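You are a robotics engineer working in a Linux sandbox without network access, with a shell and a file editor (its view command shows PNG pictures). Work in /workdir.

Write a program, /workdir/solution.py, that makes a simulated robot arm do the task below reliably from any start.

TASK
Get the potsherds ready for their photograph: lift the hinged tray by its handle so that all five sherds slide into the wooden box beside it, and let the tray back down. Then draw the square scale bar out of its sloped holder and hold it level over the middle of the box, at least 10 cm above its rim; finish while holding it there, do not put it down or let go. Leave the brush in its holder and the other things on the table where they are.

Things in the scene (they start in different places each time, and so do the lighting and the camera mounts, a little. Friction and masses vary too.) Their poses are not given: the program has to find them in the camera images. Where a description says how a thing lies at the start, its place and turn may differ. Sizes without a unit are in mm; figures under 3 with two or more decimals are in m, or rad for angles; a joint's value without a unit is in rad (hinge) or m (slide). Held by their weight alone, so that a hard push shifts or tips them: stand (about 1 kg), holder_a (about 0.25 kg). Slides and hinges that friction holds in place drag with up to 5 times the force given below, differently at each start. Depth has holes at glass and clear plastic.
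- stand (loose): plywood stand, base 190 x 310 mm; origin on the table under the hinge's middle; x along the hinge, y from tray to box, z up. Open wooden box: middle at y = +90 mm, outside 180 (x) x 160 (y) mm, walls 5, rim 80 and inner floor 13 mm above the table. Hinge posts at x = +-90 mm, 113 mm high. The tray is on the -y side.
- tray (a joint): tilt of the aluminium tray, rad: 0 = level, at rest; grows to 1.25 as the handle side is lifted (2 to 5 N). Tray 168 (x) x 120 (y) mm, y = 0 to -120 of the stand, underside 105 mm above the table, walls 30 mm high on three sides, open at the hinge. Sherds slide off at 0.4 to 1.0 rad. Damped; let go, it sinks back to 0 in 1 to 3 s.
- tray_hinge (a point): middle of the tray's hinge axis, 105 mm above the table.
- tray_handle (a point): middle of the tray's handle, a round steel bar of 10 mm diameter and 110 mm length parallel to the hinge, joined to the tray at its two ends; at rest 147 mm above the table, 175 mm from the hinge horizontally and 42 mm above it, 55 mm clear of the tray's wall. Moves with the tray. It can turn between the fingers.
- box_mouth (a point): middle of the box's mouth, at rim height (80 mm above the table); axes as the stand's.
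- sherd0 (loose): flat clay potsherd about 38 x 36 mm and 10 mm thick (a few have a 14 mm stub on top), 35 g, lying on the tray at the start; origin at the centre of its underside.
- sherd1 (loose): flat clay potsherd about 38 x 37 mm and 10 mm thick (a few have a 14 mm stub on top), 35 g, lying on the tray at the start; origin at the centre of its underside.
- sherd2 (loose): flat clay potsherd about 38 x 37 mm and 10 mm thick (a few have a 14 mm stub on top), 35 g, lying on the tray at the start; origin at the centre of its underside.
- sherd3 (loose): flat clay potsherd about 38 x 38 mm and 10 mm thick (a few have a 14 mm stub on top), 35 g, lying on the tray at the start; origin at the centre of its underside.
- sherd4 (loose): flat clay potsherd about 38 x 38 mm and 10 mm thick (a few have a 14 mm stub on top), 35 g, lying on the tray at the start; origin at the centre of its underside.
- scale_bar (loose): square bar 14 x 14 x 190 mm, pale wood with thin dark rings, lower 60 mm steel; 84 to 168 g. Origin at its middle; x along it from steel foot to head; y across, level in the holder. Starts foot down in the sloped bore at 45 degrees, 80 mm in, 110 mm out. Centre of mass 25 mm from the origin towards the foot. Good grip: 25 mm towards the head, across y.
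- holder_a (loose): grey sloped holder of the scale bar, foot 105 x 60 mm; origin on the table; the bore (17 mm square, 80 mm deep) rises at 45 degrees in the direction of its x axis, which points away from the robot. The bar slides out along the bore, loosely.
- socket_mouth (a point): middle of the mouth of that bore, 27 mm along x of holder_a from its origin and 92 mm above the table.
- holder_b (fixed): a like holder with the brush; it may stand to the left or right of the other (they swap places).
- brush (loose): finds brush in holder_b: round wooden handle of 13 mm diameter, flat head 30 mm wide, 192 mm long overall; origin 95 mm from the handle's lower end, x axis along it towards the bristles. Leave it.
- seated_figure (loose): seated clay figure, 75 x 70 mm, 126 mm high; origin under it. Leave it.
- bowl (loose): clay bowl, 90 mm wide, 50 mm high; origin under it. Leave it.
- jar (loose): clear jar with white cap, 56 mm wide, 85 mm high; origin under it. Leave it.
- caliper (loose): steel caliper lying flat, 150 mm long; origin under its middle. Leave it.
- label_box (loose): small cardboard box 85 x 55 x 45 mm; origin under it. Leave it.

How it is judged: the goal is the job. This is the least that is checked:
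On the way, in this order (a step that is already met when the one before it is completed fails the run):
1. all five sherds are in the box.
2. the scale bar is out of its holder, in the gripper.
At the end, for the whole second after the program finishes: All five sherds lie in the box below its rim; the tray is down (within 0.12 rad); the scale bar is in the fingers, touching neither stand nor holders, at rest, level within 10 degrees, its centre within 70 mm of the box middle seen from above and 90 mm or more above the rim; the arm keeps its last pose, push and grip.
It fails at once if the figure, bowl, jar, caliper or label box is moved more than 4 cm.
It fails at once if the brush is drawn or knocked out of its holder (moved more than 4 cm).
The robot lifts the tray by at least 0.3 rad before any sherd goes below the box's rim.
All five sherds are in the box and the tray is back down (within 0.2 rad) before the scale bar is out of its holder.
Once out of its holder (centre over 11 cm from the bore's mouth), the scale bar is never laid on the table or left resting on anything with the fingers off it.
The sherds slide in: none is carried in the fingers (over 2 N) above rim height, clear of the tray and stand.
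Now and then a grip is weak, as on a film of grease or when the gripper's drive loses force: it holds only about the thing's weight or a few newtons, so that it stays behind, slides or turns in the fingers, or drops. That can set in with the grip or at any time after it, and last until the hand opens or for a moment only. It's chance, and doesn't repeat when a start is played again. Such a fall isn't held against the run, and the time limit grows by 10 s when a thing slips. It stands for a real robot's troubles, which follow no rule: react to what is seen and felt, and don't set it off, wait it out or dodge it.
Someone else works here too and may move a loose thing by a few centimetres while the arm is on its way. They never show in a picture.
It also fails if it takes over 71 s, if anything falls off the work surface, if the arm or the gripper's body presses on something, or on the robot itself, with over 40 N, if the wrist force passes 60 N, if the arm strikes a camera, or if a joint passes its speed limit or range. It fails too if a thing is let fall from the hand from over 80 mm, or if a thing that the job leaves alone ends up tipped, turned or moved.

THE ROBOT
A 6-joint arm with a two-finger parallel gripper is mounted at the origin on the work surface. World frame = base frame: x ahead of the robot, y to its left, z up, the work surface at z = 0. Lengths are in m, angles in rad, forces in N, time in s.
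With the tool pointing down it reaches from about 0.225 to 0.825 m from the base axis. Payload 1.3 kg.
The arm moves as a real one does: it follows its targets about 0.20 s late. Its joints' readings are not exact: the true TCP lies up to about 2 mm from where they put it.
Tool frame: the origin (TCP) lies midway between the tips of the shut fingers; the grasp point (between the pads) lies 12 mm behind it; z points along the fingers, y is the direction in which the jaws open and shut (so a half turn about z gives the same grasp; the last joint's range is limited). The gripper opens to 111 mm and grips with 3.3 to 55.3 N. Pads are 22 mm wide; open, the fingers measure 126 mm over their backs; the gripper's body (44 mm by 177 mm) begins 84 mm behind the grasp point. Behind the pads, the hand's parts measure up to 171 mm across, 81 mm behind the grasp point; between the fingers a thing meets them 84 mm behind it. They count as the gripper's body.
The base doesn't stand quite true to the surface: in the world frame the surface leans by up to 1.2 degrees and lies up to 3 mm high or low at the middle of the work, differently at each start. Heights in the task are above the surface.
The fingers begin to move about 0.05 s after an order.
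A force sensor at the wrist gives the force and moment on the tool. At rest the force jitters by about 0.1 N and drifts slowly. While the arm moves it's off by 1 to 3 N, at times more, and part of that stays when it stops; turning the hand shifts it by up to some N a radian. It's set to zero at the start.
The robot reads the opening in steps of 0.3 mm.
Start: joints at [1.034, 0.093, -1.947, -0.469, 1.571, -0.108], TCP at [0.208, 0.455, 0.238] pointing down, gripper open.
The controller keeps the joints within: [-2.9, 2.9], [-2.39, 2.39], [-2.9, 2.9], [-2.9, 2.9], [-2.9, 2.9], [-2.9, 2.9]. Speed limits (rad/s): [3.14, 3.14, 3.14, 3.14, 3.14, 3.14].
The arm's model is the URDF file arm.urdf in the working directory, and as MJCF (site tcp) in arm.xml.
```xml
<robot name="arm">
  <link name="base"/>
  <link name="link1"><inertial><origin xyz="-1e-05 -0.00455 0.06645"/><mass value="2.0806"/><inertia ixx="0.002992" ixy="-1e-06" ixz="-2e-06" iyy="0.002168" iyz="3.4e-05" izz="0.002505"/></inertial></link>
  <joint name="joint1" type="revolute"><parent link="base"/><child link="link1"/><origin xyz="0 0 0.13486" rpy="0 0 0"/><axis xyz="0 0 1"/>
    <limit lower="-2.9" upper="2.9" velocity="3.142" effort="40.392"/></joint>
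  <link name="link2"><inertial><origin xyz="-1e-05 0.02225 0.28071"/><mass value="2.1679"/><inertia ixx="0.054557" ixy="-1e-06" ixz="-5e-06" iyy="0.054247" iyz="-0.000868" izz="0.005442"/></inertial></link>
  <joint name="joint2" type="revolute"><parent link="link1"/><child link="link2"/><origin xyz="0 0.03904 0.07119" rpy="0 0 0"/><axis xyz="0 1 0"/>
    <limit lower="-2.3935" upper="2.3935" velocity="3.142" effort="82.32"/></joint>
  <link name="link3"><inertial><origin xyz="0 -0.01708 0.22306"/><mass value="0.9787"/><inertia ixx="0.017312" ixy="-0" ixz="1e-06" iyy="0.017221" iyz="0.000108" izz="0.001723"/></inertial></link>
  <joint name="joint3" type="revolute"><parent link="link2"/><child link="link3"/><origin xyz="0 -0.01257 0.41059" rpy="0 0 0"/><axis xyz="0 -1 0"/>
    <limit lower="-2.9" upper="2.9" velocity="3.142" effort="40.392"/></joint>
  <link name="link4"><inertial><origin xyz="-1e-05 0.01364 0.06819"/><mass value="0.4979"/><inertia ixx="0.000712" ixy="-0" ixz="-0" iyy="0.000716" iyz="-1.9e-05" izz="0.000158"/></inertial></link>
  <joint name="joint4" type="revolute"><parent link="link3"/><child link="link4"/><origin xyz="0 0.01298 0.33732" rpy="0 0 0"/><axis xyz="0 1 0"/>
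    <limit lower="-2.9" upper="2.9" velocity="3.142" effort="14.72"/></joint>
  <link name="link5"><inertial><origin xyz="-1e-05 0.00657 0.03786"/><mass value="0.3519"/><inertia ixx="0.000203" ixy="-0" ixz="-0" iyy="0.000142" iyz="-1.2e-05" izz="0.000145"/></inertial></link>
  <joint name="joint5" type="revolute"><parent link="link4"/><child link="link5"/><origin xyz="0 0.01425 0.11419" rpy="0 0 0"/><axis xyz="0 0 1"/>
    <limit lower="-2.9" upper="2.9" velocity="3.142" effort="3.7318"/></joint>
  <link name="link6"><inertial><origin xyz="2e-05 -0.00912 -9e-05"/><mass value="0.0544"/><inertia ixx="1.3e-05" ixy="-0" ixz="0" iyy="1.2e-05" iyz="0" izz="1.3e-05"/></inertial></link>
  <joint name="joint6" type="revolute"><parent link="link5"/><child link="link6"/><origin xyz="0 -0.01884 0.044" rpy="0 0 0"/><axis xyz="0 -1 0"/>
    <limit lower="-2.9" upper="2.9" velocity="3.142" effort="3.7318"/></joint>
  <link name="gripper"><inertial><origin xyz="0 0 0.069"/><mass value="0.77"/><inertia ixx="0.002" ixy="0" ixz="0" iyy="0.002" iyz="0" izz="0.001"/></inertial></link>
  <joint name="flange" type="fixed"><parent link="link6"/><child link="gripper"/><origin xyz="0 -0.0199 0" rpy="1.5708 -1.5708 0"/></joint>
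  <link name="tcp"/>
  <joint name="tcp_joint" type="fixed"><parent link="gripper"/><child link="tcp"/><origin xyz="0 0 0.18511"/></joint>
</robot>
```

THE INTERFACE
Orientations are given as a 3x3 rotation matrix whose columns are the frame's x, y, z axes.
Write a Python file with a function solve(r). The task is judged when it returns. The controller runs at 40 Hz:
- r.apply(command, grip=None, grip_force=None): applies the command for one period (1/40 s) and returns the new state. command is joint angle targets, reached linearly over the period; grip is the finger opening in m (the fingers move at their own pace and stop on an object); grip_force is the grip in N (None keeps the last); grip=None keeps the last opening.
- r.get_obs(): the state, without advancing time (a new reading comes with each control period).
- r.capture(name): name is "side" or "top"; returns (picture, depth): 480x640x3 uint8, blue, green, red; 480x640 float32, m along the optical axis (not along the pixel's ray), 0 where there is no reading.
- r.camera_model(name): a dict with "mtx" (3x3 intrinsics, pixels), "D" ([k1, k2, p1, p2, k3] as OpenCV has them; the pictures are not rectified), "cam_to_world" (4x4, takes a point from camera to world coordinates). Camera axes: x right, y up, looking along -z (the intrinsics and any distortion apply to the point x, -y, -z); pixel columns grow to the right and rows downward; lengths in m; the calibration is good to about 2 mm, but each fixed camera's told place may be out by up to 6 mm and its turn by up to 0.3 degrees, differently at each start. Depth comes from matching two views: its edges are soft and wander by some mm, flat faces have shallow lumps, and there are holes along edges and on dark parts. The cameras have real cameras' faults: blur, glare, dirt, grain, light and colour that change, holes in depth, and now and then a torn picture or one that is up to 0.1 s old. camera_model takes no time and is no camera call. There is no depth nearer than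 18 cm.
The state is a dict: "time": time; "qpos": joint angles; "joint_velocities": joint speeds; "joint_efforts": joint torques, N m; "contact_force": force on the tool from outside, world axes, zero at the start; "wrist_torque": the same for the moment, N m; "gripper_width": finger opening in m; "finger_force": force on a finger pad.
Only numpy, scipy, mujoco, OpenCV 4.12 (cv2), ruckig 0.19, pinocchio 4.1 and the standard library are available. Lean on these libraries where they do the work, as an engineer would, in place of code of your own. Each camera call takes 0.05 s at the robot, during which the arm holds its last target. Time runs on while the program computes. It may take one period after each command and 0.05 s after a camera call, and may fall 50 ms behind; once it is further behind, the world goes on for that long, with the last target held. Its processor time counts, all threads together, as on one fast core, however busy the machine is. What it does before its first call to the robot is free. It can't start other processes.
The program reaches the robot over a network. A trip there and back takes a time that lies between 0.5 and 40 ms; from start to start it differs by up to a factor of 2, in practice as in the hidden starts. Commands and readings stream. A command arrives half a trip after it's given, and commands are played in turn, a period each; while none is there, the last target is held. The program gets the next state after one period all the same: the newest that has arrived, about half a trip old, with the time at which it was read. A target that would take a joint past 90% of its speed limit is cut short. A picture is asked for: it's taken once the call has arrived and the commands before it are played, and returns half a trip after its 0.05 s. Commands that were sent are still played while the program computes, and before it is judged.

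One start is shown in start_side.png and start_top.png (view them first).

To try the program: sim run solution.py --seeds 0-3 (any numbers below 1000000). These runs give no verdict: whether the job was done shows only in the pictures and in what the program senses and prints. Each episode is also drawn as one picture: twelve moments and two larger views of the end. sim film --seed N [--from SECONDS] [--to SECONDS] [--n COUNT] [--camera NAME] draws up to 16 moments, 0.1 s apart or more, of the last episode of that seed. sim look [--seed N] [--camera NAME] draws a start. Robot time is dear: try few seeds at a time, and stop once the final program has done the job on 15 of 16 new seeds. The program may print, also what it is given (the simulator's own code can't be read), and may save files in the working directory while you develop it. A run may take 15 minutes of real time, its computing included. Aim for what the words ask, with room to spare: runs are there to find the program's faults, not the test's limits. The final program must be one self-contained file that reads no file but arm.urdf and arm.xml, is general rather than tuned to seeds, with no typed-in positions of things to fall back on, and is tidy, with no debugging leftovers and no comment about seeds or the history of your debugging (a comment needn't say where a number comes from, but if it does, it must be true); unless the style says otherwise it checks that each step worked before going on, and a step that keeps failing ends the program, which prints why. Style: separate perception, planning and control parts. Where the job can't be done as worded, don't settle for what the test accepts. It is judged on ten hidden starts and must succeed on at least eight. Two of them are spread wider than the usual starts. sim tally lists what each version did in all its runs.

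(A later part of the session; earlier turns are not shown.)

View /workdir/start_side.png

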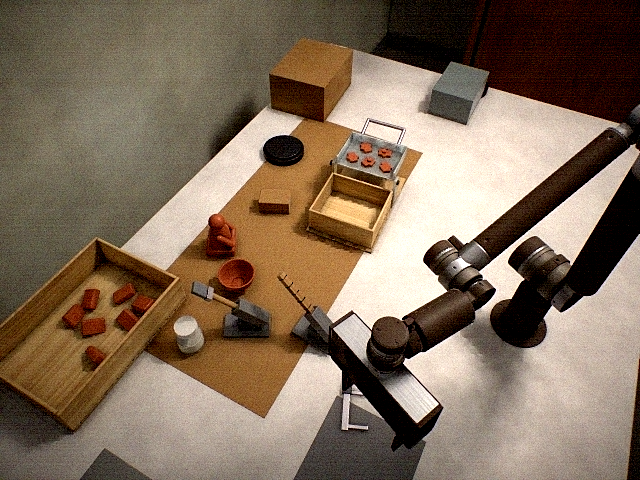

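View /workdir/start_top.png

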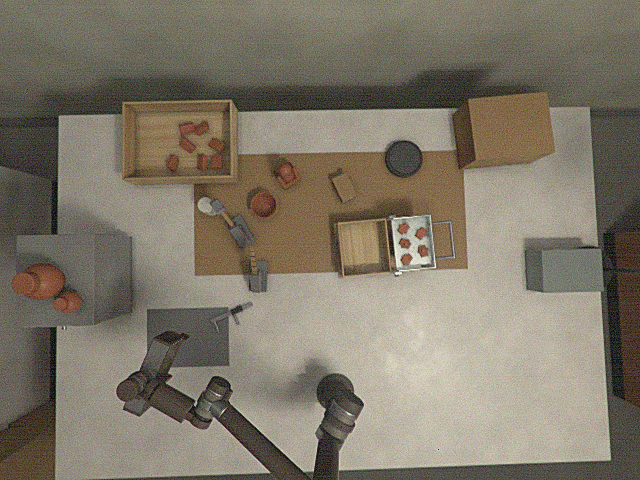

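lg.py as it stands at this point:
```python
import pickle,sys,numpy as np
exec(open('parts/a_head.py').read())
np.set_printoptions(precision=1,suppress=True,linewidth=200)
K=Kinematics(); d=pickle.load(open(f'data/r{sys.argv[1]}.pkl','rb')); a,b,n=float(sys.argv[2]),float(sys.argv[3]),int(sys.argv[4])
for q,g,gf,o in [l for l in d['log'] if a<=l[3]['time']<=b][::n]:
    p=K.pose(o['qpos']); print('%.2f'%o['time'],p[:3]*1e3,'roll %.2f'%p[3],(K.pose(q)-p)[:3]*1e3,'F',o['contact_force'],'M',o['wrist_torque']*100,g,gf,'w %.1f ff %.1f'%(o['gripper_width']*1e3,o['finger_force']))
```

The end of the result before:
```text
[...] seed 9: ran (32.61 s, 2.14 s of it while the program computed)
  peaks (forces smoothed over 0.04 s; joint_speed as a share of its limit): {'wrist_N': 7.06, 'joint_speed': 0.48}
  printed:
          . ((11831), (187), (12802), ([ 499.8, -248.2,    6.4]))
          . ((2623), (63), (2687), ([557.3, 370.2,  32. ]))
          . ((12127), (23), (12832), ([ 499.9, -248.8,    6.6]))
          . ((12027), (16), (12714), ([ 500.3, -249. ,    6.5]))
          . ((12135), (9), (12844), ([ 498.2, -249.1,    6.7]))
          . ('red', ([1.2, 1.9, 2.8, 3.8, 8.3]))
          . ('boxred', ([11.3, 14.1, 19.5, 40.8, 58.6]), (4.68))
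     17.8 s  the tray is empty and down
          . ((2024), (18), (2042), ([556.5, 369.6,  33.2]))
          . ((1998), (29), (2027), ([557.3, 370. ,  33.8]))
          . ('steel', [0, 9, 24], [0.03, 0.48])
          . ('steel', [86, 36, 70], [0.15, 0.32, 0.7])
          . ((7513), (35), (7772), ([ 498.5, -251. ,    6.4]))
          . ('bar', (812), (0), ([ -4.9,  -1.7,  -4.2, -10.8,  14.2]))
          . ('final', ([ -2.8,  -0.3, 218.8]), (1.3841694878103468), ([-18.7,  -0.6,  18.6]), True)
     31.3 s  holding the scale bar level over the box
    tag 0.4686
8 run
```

```bash
cd /workdir; python lg.py 0.4571 6.5 15 5 | cut -c1-120; python - <<'E'
import pickle,glob,numpy as np,cv2
ims=[]
for f in sorted(glob.glob('data/r*.pkl')):
    d=pickle.load(open(f,'rb')); L=d['looks'][3]; ims.append(cv2.resize(L['pic'][0][160:300,290:470],None,fx=2,fy=2,interpolation=cv2.INTER_CUBIC))
    print(f, min(l[3]['finger_force']/l[2] for l,p in zip(d['log'][12:],d['log']) if l[2] and p[2]==l[2] and p[1]==0 and l[1]==0 and l[2]>10))
cv2.imwrite('t.png',np.vstack([np.hstack(ims[i:i+5]) for i in (0,5)]))
E
```

View /workdir/t.png

```text
6.77 [ 576.9 -272.5  145. ] roll 0.00 [-0.1 -0.1 -0. ] F [0.2 0.3 0.2] M [0.4 0.5 0.1] 0.0 8.0 w 43.9 ff 0.0
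6.89 [ 576.9 -272.5  145. ] roll 0.00 [-0.1 -0.1 -0. ] F [0.2 0.3 0.3] M [ 0.4 -0.3 -0.4] 0.0 8.0 w 34.2 ff 0.0
7.02 [ 576.9 -272.5  145. ] roll 0.00 [-0.  -0.1 -0. ] F [0.2 0.3 0.3] M [0.2 0.3 0.6] 0.0 8.0 w 14.9 ff 0.0
7.14 [ 576.9 -272.5  145. ] roll 0.00 [-0.  -0.1 -0. ] F [0.3 0.4 0.2] M [ 1.2  1.8 -0. ] 0.0 8.0 w 9.6 ff 8.0
7.27 [ 576.9 -272.5  145. ] roll 0.00 [-0.  -0.1 -0. ] F [0.1 0.3 0.3] M [0.5 0.9 0.2] 0.0 20.0 w 9.3 ff 20.0
7.39 [ 576.9 -272.5  145. ] roll 0.00 [-0.  -0.1 -0. ] F [0.3 0.3 0.2] M [0.4 1.6 0.6] 0.0 20.0 w 9.3 ff 20.0
7.52 [ 576.9 -272.5  145. ] roll 0.00 [-0.  -0.   0.2] F [0.1 0.2 0.2] M [0.3 0.7 0.2] 0.0 20.0 w 9.3 ff 20.0
7.64 [ 576.9 -272.5  145. ] roll 0.00 [0.  0.3 1.6] F [0.2 0.4 0.3] M [ 0.3  0.9 -0.2] 0.0 20.0 w 9.3 ff 20.0
7.77 [ 576.9 -272.5  145. ] roll 0.00 [0.2 1.  4.2] F [0.2 0.3 0.3] M [ 0.4  0.4 -0.8] 0.0 20.0 w 9.3 ff 20.0
7.89 [ 576.6 -272.4  145. ] roll 0.00 [0.7 1.9 8. ] F [ 2.1 -0.4  0.8] M [-17.8 -31.4  -1.7] 0.0 20.0 w 9.3 ff 20.0
8.02 [ 574.7 -271.9  145. ] roll 0.00 [ 2.9  2.8 12.8] F [ 1.6 -0.8 -0. ] M [-26.1 -33.6  -5.4] 0.0 20.0 w 9.3 ff 20.0
8.14 [ 572.5 -270.5  146.5] roll 0.00 [ 5.5  3.4 17.2] F [ 0.7 -1.4 -3.9] M [-35.3 -21.  -11.8] 0.0 20.0 w 9.3 ff 20.0
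8.27 [ 573.9 -268.4  154.1] roll 0.00 [ 4.7  4.  16.4] F [-0.3 -0.1 -4.4] M [-32.6   1.5 -10.3] 0.0 20.0 w 9.3 ff 20.0
8.39 [ 576.1 -265.6  163.2] roll 0.00 [ 3.1  4.3 14.8] F [-0.9  0.3 -4.7] M [-25.7   8.7  -6.3] 0.0 20.0 w 9.3 ff 20.0
8.52 [ 577.7 -262.4  172. ] roll 0.00 [ 2.2  5.1 14.1] F [-1.2  0.1 -4.8] M [-22.5  11.7  -4.2] 0.0 20.0 w 9.3 ff 20.0
8.64 [ 579.  -258.7  180.7] roll 0.00 [ 1.9  6.1 14. ] F [-0.3 -0.2 -5. ] M [-20.7  14.1  -3. ] 0.0 20.0 w 9.3 ff 20.0
8.77 [ 580.1 -254.5  189.4] roll 0.00 [ 1.8  7.4 14.1] F [-0.3  0.5 -5. ] M [-19.5  14.3  -2.1] 0.0 20.0 w 9.3 ff 20.0
8.89 [ 581.1 -249.6  198.2] roll 0.00 [ 1.9  8.8 14.1] F [-0.4  0.4 -4.7] M [-20.1  15.2  -1.8] 0.0 20.0 w 9.3 ff 20.0
9.02 [ 582.3 -243.9  207.2] roll 0.00 [ 2.1 10.3 13.7] F [-0.4  0.1 -5.1] M [-19.9  17.5  -1.6] 0.0 20.0 w 9.3 ff 20.0
9.14 [ 583.6 -237.5  216.2] roll 0.00 [ 2.1 11.6 13. ] F [-0.3 -0.4 -4. ] M [-21.9  17.4  -0.7] 0.0 20.0 w 9.3 ff 20.0
9.27 [ 585.2 -230.2  225.2] roll -0.00 [ 2.1 12.6 11.9] F [-0.6 -0.6 -3.6] M [-12.8  23.8   0.1] 0.0 20.0 w 9.3 ff 20.0
9.39 [ 587.1 -222.1  233.9] roll -0.00 [ 1.8 13.1 10.5] F [-0.5  0.1 -3.4] M [-13.4  15.3   0.7] 0.0 20.0 w 9.3 ff 20.0
9.52 [ 588.4 -214.1  241.3] roll -0.00 [ 2.  14.   9.7] F [-0.2 -0.7 -3.1] M [-16.2  14.7  -0.1] 0.0 20.0 w 9.3 ff 20.0
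9.64 [ 589.8 -206.   247.9] roll 0.00 [ 2.3 14.9  8.8] F [ 0.6 -1.2 -2.7] M [-48.9   2.7  -0. ] 0.0 20.0 w 9.3 ff 20.0
9.77 [ 591.2 -197.6  254.3] roll 0.00 [ 2.4 15.3  7.5] F [-0.5 -1.4 -2.1] M [-53.3  12.    0.2] 0.0 20.0 w 9.3 ff 20.0
9.89 [ 592.7 -189.   260.1] roll 0.00 [ 2.5 15.3  6. ] F [-1.2 -2.3 -1.4] M [-60.9  19.2   0.4] 0.0 20.0 w 9.3 ff 20.0
10.02 [ 594.2 -180.5  265. ] roll 0.00 [ 2.4 14.9  4.5] F [-1.2 -2.7 -1.5] M [-68.9  24.8  -0.1] 0.0 20.0 w 9.3 ff 20.0
10.14 [ 596.  -171.8  269.2] roll 0.00 [ 1.9 13.6  3.1] F [-0.8 -2.3 -0.4] M [-72.   23.4   0.2] 0.0 20.0 w 9.3 ff 20.0
10.27 [ 597.6 -163.9  272.6] roll 0.00 [ 1.5 12.3  1.9] F [-1.3 -2.7  0.7] M [-77.2  30.8   1.5] 0.0 20.0 w 9.3 ff 20.0
10.39 [ 598.9 -156.8  275.4] roll 0.00 [ 1.2 10.9  0.7] F [-1.3 -3.1  1.5] M [-82.4  33.8   2.3] 0.0 20.0 w 9.3 ff 20.0
10.52 [ 600.  -150.5  277.7] roll 0.00 [ 0.7  9.2 -0.1] F [-2.  -3.   2.7] M [-83.8  43.2   2.4] 0.0 20.0 w 9.3 ff 20.0
10.64 [ 600.9 -145.2  279.4] roll 0.00 [ 0.2  7.3 -0.4] F [-2.1 -3.3  4.1] M [-87.7  45.7   3.3] 0.0 20.0 w 9.3 ff 20.0
10.77 [ 601.7 -140.6  280.7] roll 0.00 [-0.4  5.  -0.4] F [-1.6 -3.4  4.6] M [-86.2  36.7   3.8] 0.0 20.0 w 9.3 ff 20.0
10.89 [ 602.3 -136.9  281.4] roll -0.00 [-0.9  2.3 -0.1] F [-0.2 -2.9  4.9] M [-83.3   8.3   3.6] 0.0 20.0 w 9.3 ff 20.0
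11.02 [ 602.6 -134.6  281.9] roll -0.00 [-1.1 -0.   0.1] F [ 1.9 -2.9  4.3] M [-84.8 -26.2   2. ] 0.0 20.0 w 9.3 ff 20.0
11.14 [ 602.7 -133.6  282.1] roll -0.00 [-0.9 -1.3  0.7] F [ 3.  -2.9  3.8] M [-80.9 -47.    1.9] 0.0 20.0 w 9.3 ff 20.0
11.27 [ 602.4 -133.4  282.1] roll -0.00 [-0.3 -1.6  1.2] F [ 2.9 -2.6  3.4] M [-74.5 -48.3   1.1] 0.0 20.0 w 9.3 ff 20.0
11.39 [ 602.2 -133.3  282.1] roll -0.00 [ 0.3 -1.9  1.6] F [ 2.7 -2.   2.3] M [-65.9 -51.4  -0.3] 0.0 20.0 w 9.3 ff 20.0
11.52 [ 602.1 -133.2  282.1] roll -0.00 [ 0.6 -2.   1.8] F [ 3.  -1.6  1.1] M [-60.2 -54.6  -1.1] 0.0 20.0 w 9.3 ff 20.0
11.64 [ 601.9 -133.2  282.1] roll -0.00 [ 0.8 -2.1  1.8] F [ 2.6 -1.2  0.2] M [-50.5 -46.5  -0.5] 0.0 20.0 w 9.3 ff 20.0
11.77 [ 601.9 -133.3  282.1] roll -0.00 [ 0.8 -2.1  1.8] F [ 2.3 -1.  -0.7] M [-44.7 -42.8  -1.1] 0.0 20.0 w 9.3 ff 20.0
11.89 [ 601.9 -133.3  282.1] roll -0.00 [ 0.6 -3.3  1.6] F [ 2.1 -0.7 -1.4] M [-40.9 -38.   -1.1] 0.0 20.0 w 9.3 ff 20.0
12.02 [ 601.9 -133.4  282.1] roll -0.00 [ 0.  -6.4  0.9] F [ 2.  -0.5 -1.8] M [-37.6 -34.6  -1.5] 0.0 20.0 w 9.3 ff 20.0
12.14 [ 601.4 -134.9  281.8] roll -0.00 [-0.3 -9.8 -0. ] F [ 2.  0. -3.] M [-22.5 -38.2  -1.8] 0.0 20.0 w 9.3 ff 20.0
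12.27 [ 600.8 -137.8  281.1] roll -0.01 [ -0.6 -13.5  -1.5] F [ 0.9  1.1 -5.4] M [ -3.1 -16.8  -2.7] 0.0 20.0 w 9.3 ff 2
12.39 [ 601.1 -139.2  280.9] roll -0.01 [ -2.5 -19.9  -4.7] F [ 0.1  1.6 -7.6] M [ 6.6 -0.4 -2.7] 0.0 20.0 w 9.3 ff 20.0
12.52 [ 601.2 -148.2  280.1] roll -0.01 [ -4.2 -19.7  -8.7] F [ 0.3  2.1 -7.5] M [33.7 -1.4  0.9] 0.0 20.0 w 9.3 ff 20.0
12.64 [ 600.7 -160.8  279.3] roll -0.01 [ -5.5 -16.9 -13.2] F [ 0.1  1.9 -2.4] M [32.9  5.5  0.3] 0.0 20.0 w 9.3 ff 20.0
12.77 [ 599.2 -172.   275.8] roll -0.00 [ -5.9 -16.4 -15.4] F [-0.5  2.2  1.8] M [45.8 14.7  6.2] 0.0 20.0 w 9.3 ff 20.0
12.89 [ 597.2 -184.7  270.2] roll 0.00 [ -5.9 -14.7 -16.8] F [1.6 0.5 3.7] M [ 12.9 -25.4   9.5] 0.0 20.0 w 9.3 ff 20.0
13.02 [ 594.8 -197.4  263.4] roll 0.00 [ -5.2 -13.2 -17.7] F [ 2.5 -0.2  5.9] M [-13.4 -45.7  10.8] 0.0 20.0 w 9.3 ff 20
13.14 [ 589.7 -212.5  253.1] roll 0.00 [ -1.9  -8.9 -16.1] F [ 1.9 -1.2  3.4] M [ -7.8 -40.7   7.6] 0.0 20.0 w 9.3 ff 20
13.27 [ 586.3 -224.2  243.4] roll 0.02 [ -0.1  -7.3 -16. ] F [ 0.3 -1.8  4.8] M [-33.5 -12.1   3.1] 0.0 20.0 w 9.3 ff 20
13.39 [ 584.6 -234.   234.3] roll 0.02 [ -0.2  -6.9 -16.6] F [-1.  -3.   5.6] M [-63.3  11.6   1.2] 0.0 20.0 w 9.3 ff 20
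13.52 [ 582.9 -243.2  224.3] roll 0.02 [ -0.1  -6.2 -16.7] F [ 0.1 -4.1  5.1] M [-70.1  -1.6   1.4] 0.0 20.0 w 9.3 ff 20
13.64 [ 581.4 -250.4  213.8] roll 0.01 [ -0.1  -6.3 -16.1] F [-1.  -3.6  4.4] M [-70.6   7.2  -0.8] 0.0 20.0 w 9.3 ff 20
13.77 [ 580.5 -254.8  202.2] roll 0.00 [ -0.3  -7.9 -14. ] F [-1.  -3.5  2.8] M [-55.3   4.9  -1. ] 0.0 20.0 w 9.3 ff 20
13.89 [ 579.6 -259.8  192.1] roll 0.00 [ -0.4  -7.6 -12.7] F [-0.6 -2.9  2.3] M [-50.7  10.8  -0.9] 0.0 20.0 w 9.3 ff 20
14.02 [ 578.8 -264.5  182.9] roll 0.00 [ -0.3  -6.5 -11.2] F [-1.7 -3.   2.6] M [-47.8  20.5  -0.6] 0.0 20.0 w 9.3 ff 20
14.14 [ 578.5 -267.9  174.8] roll -0.00 [-0.6 -5.6 -9.6] F [-0.7 -2.1  1.5] M [-39.8  15.9  -1.2] 0.0 20.0 w 9.3 ff 20.0
14.27 [ 578.  -270.7  167.8] roll -0.00 [-0.5 -4.6 -7.4] F [-1.1 -2.1  0.8] M [-31.2  17.7  -1.5] 0.0 20.0 w 9.3 ff 20.0
14.39 [ 577.6 -272.7  162.2] roll -0.00 [-0.4 -3.6 -5. ] F [-1.3 -1.7  0.8] M [-22.5  20.9  -3.2] 0.0 20.0 w 9.3 ff 20.0
14.52 [ 577.3 -274.   158.2] roll -0.00 [-0.3 -2.8 -2.3] F [-1.3 -1.4  0.8] M [-13.5  22.9  -4. ] 0.0 20.0 w 9.3 ff 20.0
14.64 [ 577.3 -274.6  156.1] roll -0.00 [-0.3 -2.1 -0.2] F [-1.2 -0.7  0.2] M [-4.7 21.  -4. ] 0.0 20.0 w 9.3 ff 20.0
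14.77 [ 577.4 -274.8  155.5] roll -0.00 [-0.4 -1.9  0.4] F [-1.  -0.2 -0. ] M [ 8.9 19.8 -4. ] 0.0 20.0 w 9.3 ff 20.0
14.89 [ 578.  -274.9  155.9] roll -0.00 [-1.  -1.9 -0. ] F [ 0.3  0.6 -0.2] M [ 2.1 -0.7 -0.3] 0.044 20.0 w 15.9 ff 0.0
data/r0.4262.pkl 0.16541658639907836
data/r0.4403.pkl 0.9954286694526673
data/r0.4481.pkl 0.9982826113700867
data/r0.4515.pkl 0.998907494544983
data/r0.4571.pkl 0.9996414631605148
data/r0.4590.pkl 0.9993553213571431
data/r0.4621.pkl 0.9985627770423889
data/r0.4686.pkl 0.9965870976448059
data/r0.4819.pkl 0.9965632081031799
data/r0.4962.pkl 0.9963656902313233
```

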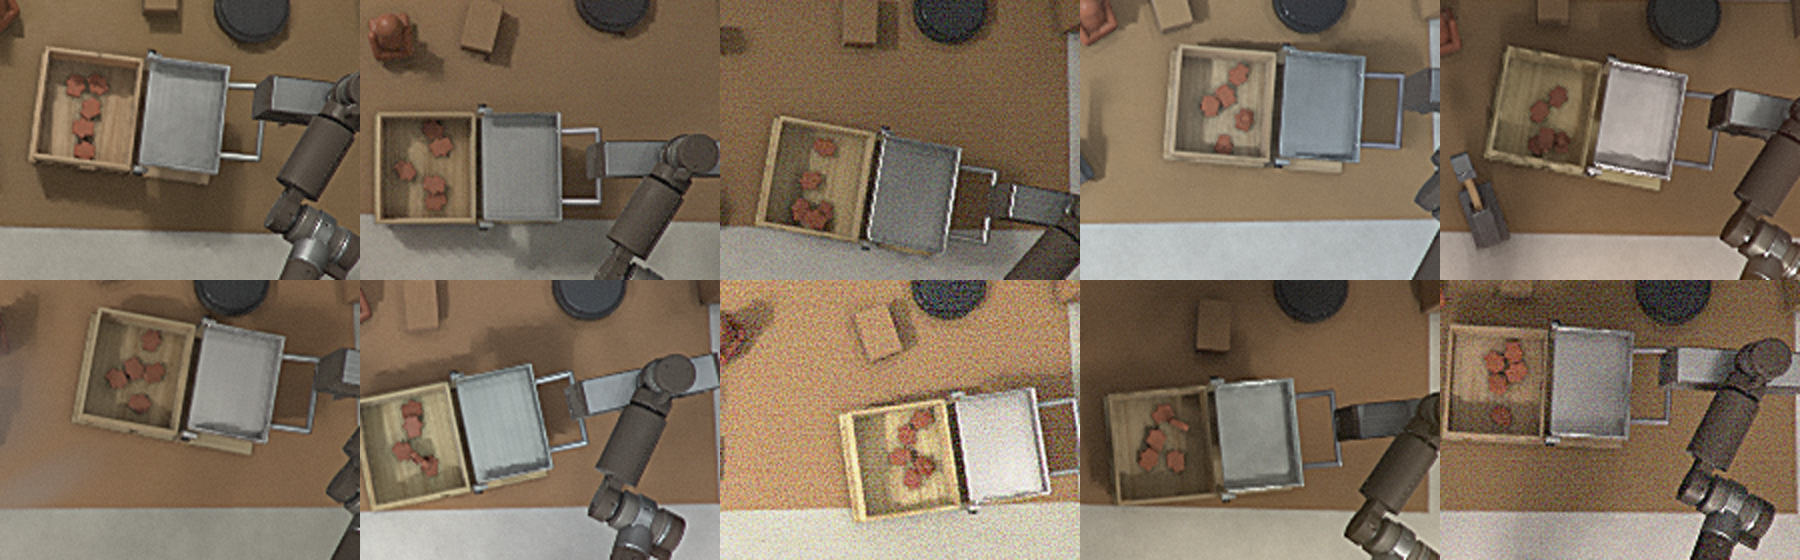

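```bash
cd /workdir; python lg.py 0.4262 7 31 1 | awk '{n=$NF; f=$(NF-4); if (f>10 && $(NF-5)=="0.0" && n<0.9*f) print}' | cut -c1-140 | awk 'NR%3==1' | head -70
```

```text
24.88 [589.5 219.3 156.5] roll -0.00 [3.  0.5 3.4] F [-0.3 -0.1 -0.8] M [ 7.6  6.5 -2.5] 0.0 50.0 w 14.0 ff 21.1
24.96 [590.7 219.6 157.8] roll -0.00 [1.8 0.2 2.1] F [-0.1 -0.  -0.7] M [ 6.3  6.  -2.8] 0.0 50.0 w 14.0 ff 8.6
```

```bash
cd /workdir; python lg.py 0.4262 24.6 27 2 | cut -c1-140
```

```text
24.61 [573.4 215.8 139.3] roll -0.00 [16.9  3.6 18.3] F [-0.6 -0.4 -1. ] M [ 0.8  9.5 -1. ] 0.0 50.0 w 13.7 ff 50.0
24.66 [577.7 216.7 143.8] roll -0.00 [14.1  3.  15.5] F [-0.6 -0.6 -0.7] M [ 0.9  9.2 -1.1] 0.0 50.0 w 13.7 ff 50.0
24.71 [581.5 217.4 147.8] roll -0.00 [10.9  2.4 12. ] F [-0.8 -0.8 -0.7] M [ 0.3  9.4 -1.1] 0.0 50.0 w 13.7 ff 50.0
24.76 [584.7 218.1 151.2] roll -0.00 [7.7 1.7 8.7] F [-0.5 -0.1 -0.5] M [ 0.9  7.3 -1. ] 0.0 50.0 w 13.7 ff 50.0
24.81 [587.2 218.6 153.9] roll -0.00 [5.3 1.2 6. ] F [-0.3 -0.  -0.9] M [ 2.8  5.6 -1.7] 0.0 50.0 w 13.7 ff 50.0
24.86 [588.9 219.1 155.8] roll -0.00 [3.5 0.8 4.1] F [-0.1  0.1 -0.7] M [ 5.5  4.2 -4.3] 0.0 50.0 w 13.7 ff 50.0
24.91 [589.9 219.4 157. ] roll -0.00 [2.5 0.4 2.9] F [-0.4 -0.  -0.9] M [ 6.4  7.9 -2.5] 0.0 50.0 w 14.0 ff 11.4
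24.96 [590.7 219.6 157.8] roll -0.00 [1.8 0.2 2.1] F [-0.1 -0.  -0.7] M [ 6.3  6.  -2.8] 0.0 50.0 w 14.0 ff 8.6
25.01 [591.3 219.7 158.5] roll -0.00 [1.2 0.1 1.4] F [-0.2  0.  -0.8] M [ 7.4  6.9 -3.2] 0.0 50.0 w 14.0 ff 8.3
25.06 [591.5 219.8 158.8] roll -0.00 [1.  0.  1.2] F [-0.6 -0.1 -1.1] M [ 6.1  7.4 -2.7] 0.0 50.0 w 13.7 ff 50.0
25.51 [592.3 219.9 159.7] roll -0.00 [ 0.1 -0.1  0.2] F [-0.5 -0.  -0.9] M [ 7.1  7.6 -3.2] 0.0 50.0 w 13.7 ff 50.0
25.56 [592.3 219.9 159.7] roll -0.00 [ 0.4 -0.1  0.5] F [-0.5 -0.  -0.9] M [ 7.6  9.2 -2.8] 0.0 50.0 w 13.7 ff 50.0
25.61 [592.4 219.9 159.7] roll -0.00 [1.3 0.1 1.5] F [-0.5 -0.2 -0.8] M [ 7.1  8.9 -2.5] 0.0 50.0 w 13.7 ff 50.0
25.66 [592.4 219.9 159.8] roll -0.00 [3.3 0.6 3.6] F [-0.5 -0.3 -1.1] M [ 6.5  7.4 -2.3] 0.0 50.0 w 13.7 ff 50.0
25.71 [592.7 220.  160.2] roll 0.00 [6.3 1.2 6.7] F [-0.3 -0.1 -1.4] M [ 8.9 -0.2 -2.7] 0.0 50.0 w 13.7 ff 50.0
25.76 [593.6 220.2 161.2] roll 0.00 [ 9.8  1.9 10.2] F [-0.8 -0.2 -1.5] M [ 6.6  1.9 -3.2] 0.0 50.0 w 13.7 ff 50.0
25.81 [595.3 220.5 162.9] roll -0.00 [13.2  2.7 13.9] F [-0.7  0.2 -1.9] M [ 8.6  0.9 -3.8] 0.0 50.0 w 13.7 ff 50.0
25.86 [597.8 220.9 165.4] roll -0.00 [16.   3.4 17. ] F [-0.8  0.2 -2. ] M [10.1  2.1 -4.2] 0.0 50.0 w 13.7 ff 50.0
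25.91 [601.3 221.7 168.9] roll -0.00 [17.6  3.7 18.9] F [-0.6  0.1 -2.1] M [10.5  6.  -3.9] 0.0 50.0 w 13.7 ff 50.0
25.96 [605.5 222.6 173.3] roll -0.00 [17.8  3.8 19.1] F [-1.   0.  -1.5] M [10.2  8.6 -3.5] 0.0 50.0 w 13.7 ff 50.0
26.01 [610.2 223.5 178.2] roll -0.00 [16.4  3.5 17.6] F [-0.1  0.1 -2.2] M [ 8.2  8.3 -3.7] 0.0 50.0 w 13.7 ff 50.0
26.06 [614.9 224.4 183.2] roll 0.00 [13.3  2.8 15.3] F [-0.4  0.  -1.3] M [ 6.8  4.8 -2.8] 0.0 50.0 w 13.7 ff 50.0
26.11 [619.6 224.7 188. ] roll 0.00 [ 9.   2.5 13.1] F [ 0.6 -0.8 -1.3] M [-1.  -8.4  0.5] 0.0 50.0 w 13.7 ff 50.0
26.16 [623.2 225.  192.1] roll 0.00 [ 5.2  2.1 12.4] F [ 0.4 -0.7 -1. ] M [ 1.2 -7.9 -0.8] 0.0 50.0 w 13.7 ff 50.0
26.21 [625.5 225.4 195.4] roll 0.00 [ 2.6  1.8 13.9] F [ 0.4 -0.4 -1.4] M [ 0.6 -8.  -0.4] 0.0 50.0 w 13.7 ff 50.0
26.26 [626.7 225.7 198.3] roll 0.00 [ 1.2  1.4 17.9] F [-0.1 -0.8 -1.7] M [-0.8 -4.2  0. ] 0.0 50.0 w 13.7 ff 50.0
26.31 [627.6 226.  200.6] roll 0.00 [ 0.1  1.  24.4] F [ 0.2 -0.2 -1.1] M [ 0.9 -7.8 -0.4] 0.0 50.0 w 13.7 ff 50.0
26.36 [627.7 226.1 202.4] roll 0.00 [-0.3  0.9 33.3] F [ 0.3  0.1 -1.3] M [ 1.5 -9.   0.5] 0.0 50.0 w 13.7 ff 50.0
26.41 [627.  225.8 204.9] roll 0.00 [ 0.1  1.2 42.3] F [-0.5 -0.  -2.6] M [-0.6 -4.2  0.4] 0.0 50.0 w 13.7 ff 50.0
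26.46 [626.7 225.8 210.6] roll 0.00 [ 0.2  1.1 48.4] F [ 0.2 -0.  -3.1] M [ 0.1 -5.6  0.3] 0.0 50.0 w 13.7 ff 50.0
26.51 [627.1 226.  219.6] roll 0.00 [-0.5  0.9 50.6] F [ 0.3 -0.3 -2.6] M [-0.5 -5.7 -0.8] 0.0 50.0 w 13.7 ff 50.0
26.56 [627.6 226.1 230.2] roll 0.00 [-1.4  0.4 49.7] F [ 0.7 -0.4 -2.3] M [ 0.6 -6.4 -0.6] 0.0 50.0 w 13.7 ff 50.0
26.61 [628.  226.2 241.4] roll 0.00 [-2.1 -1.3 46.4] F [ 0.  -0.1 -0.5] M [-0.4 -7.  -0.6] 0.0 50.0 w 13.7 ff 50.0
26.66 [628.  226.3 252.2] roll 0.00 [-2.5 -5.  41.4] F [ 0.6 -0.8  0.3] M [ 1.2 -7.4  0.4] 0.0 50.0 w 13.7 ff 50.0
26.71 [627.9 226.  262.4] roll 0.00 [ -2.7 -10.   35.1] F [-0.5  0.1 -0.9] M [ 5.  -5.2  0.1] 0.0 50.0 w 13.7 ff 50.0
26.76 [627.8 224.5 271.3] roll 0.01 [ -2.9 -14.9  28.1] F [-0.6  0.2 -1.1] M [ 4.9 -5.7 -0.7] 0.0 50.0 w 13.7 ff 50.0
26.81 [627.5 221.8 278.6] roll 0.02 [ -3.  -18.9  21.5] F [-0.8  0.7 -0.7] M [ 4.6 -5.4  0.5] 0.0 50.0 w 13.7 ff 50.0
26.86 [627.  217.9 284.1] roll 0.04 [ -2.9 -21.7  16.1] F [-0.2  0.3 -0.5] M [ 6.9 -3.5 -1.1] 0.0 50.0 w 13.7 ff 50.0
26.91 [626.8 212.6 287.9] roll 0.06 [ -3.  -23.   12.4] F [ 0.2  0.5 -0.8] M [10.8 -3.5  0.2] 0.0 50.0 w 13.7 ff 50.0
26.96 [627.2 205.7 290.7] roll 0.10 [ -3.8 -22.8   9.7] F [-0.5 -0.9 -2.2] M [ 9.   1.9 -0.5] 0.0 50.0 w 13.7 ff 50.0
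```

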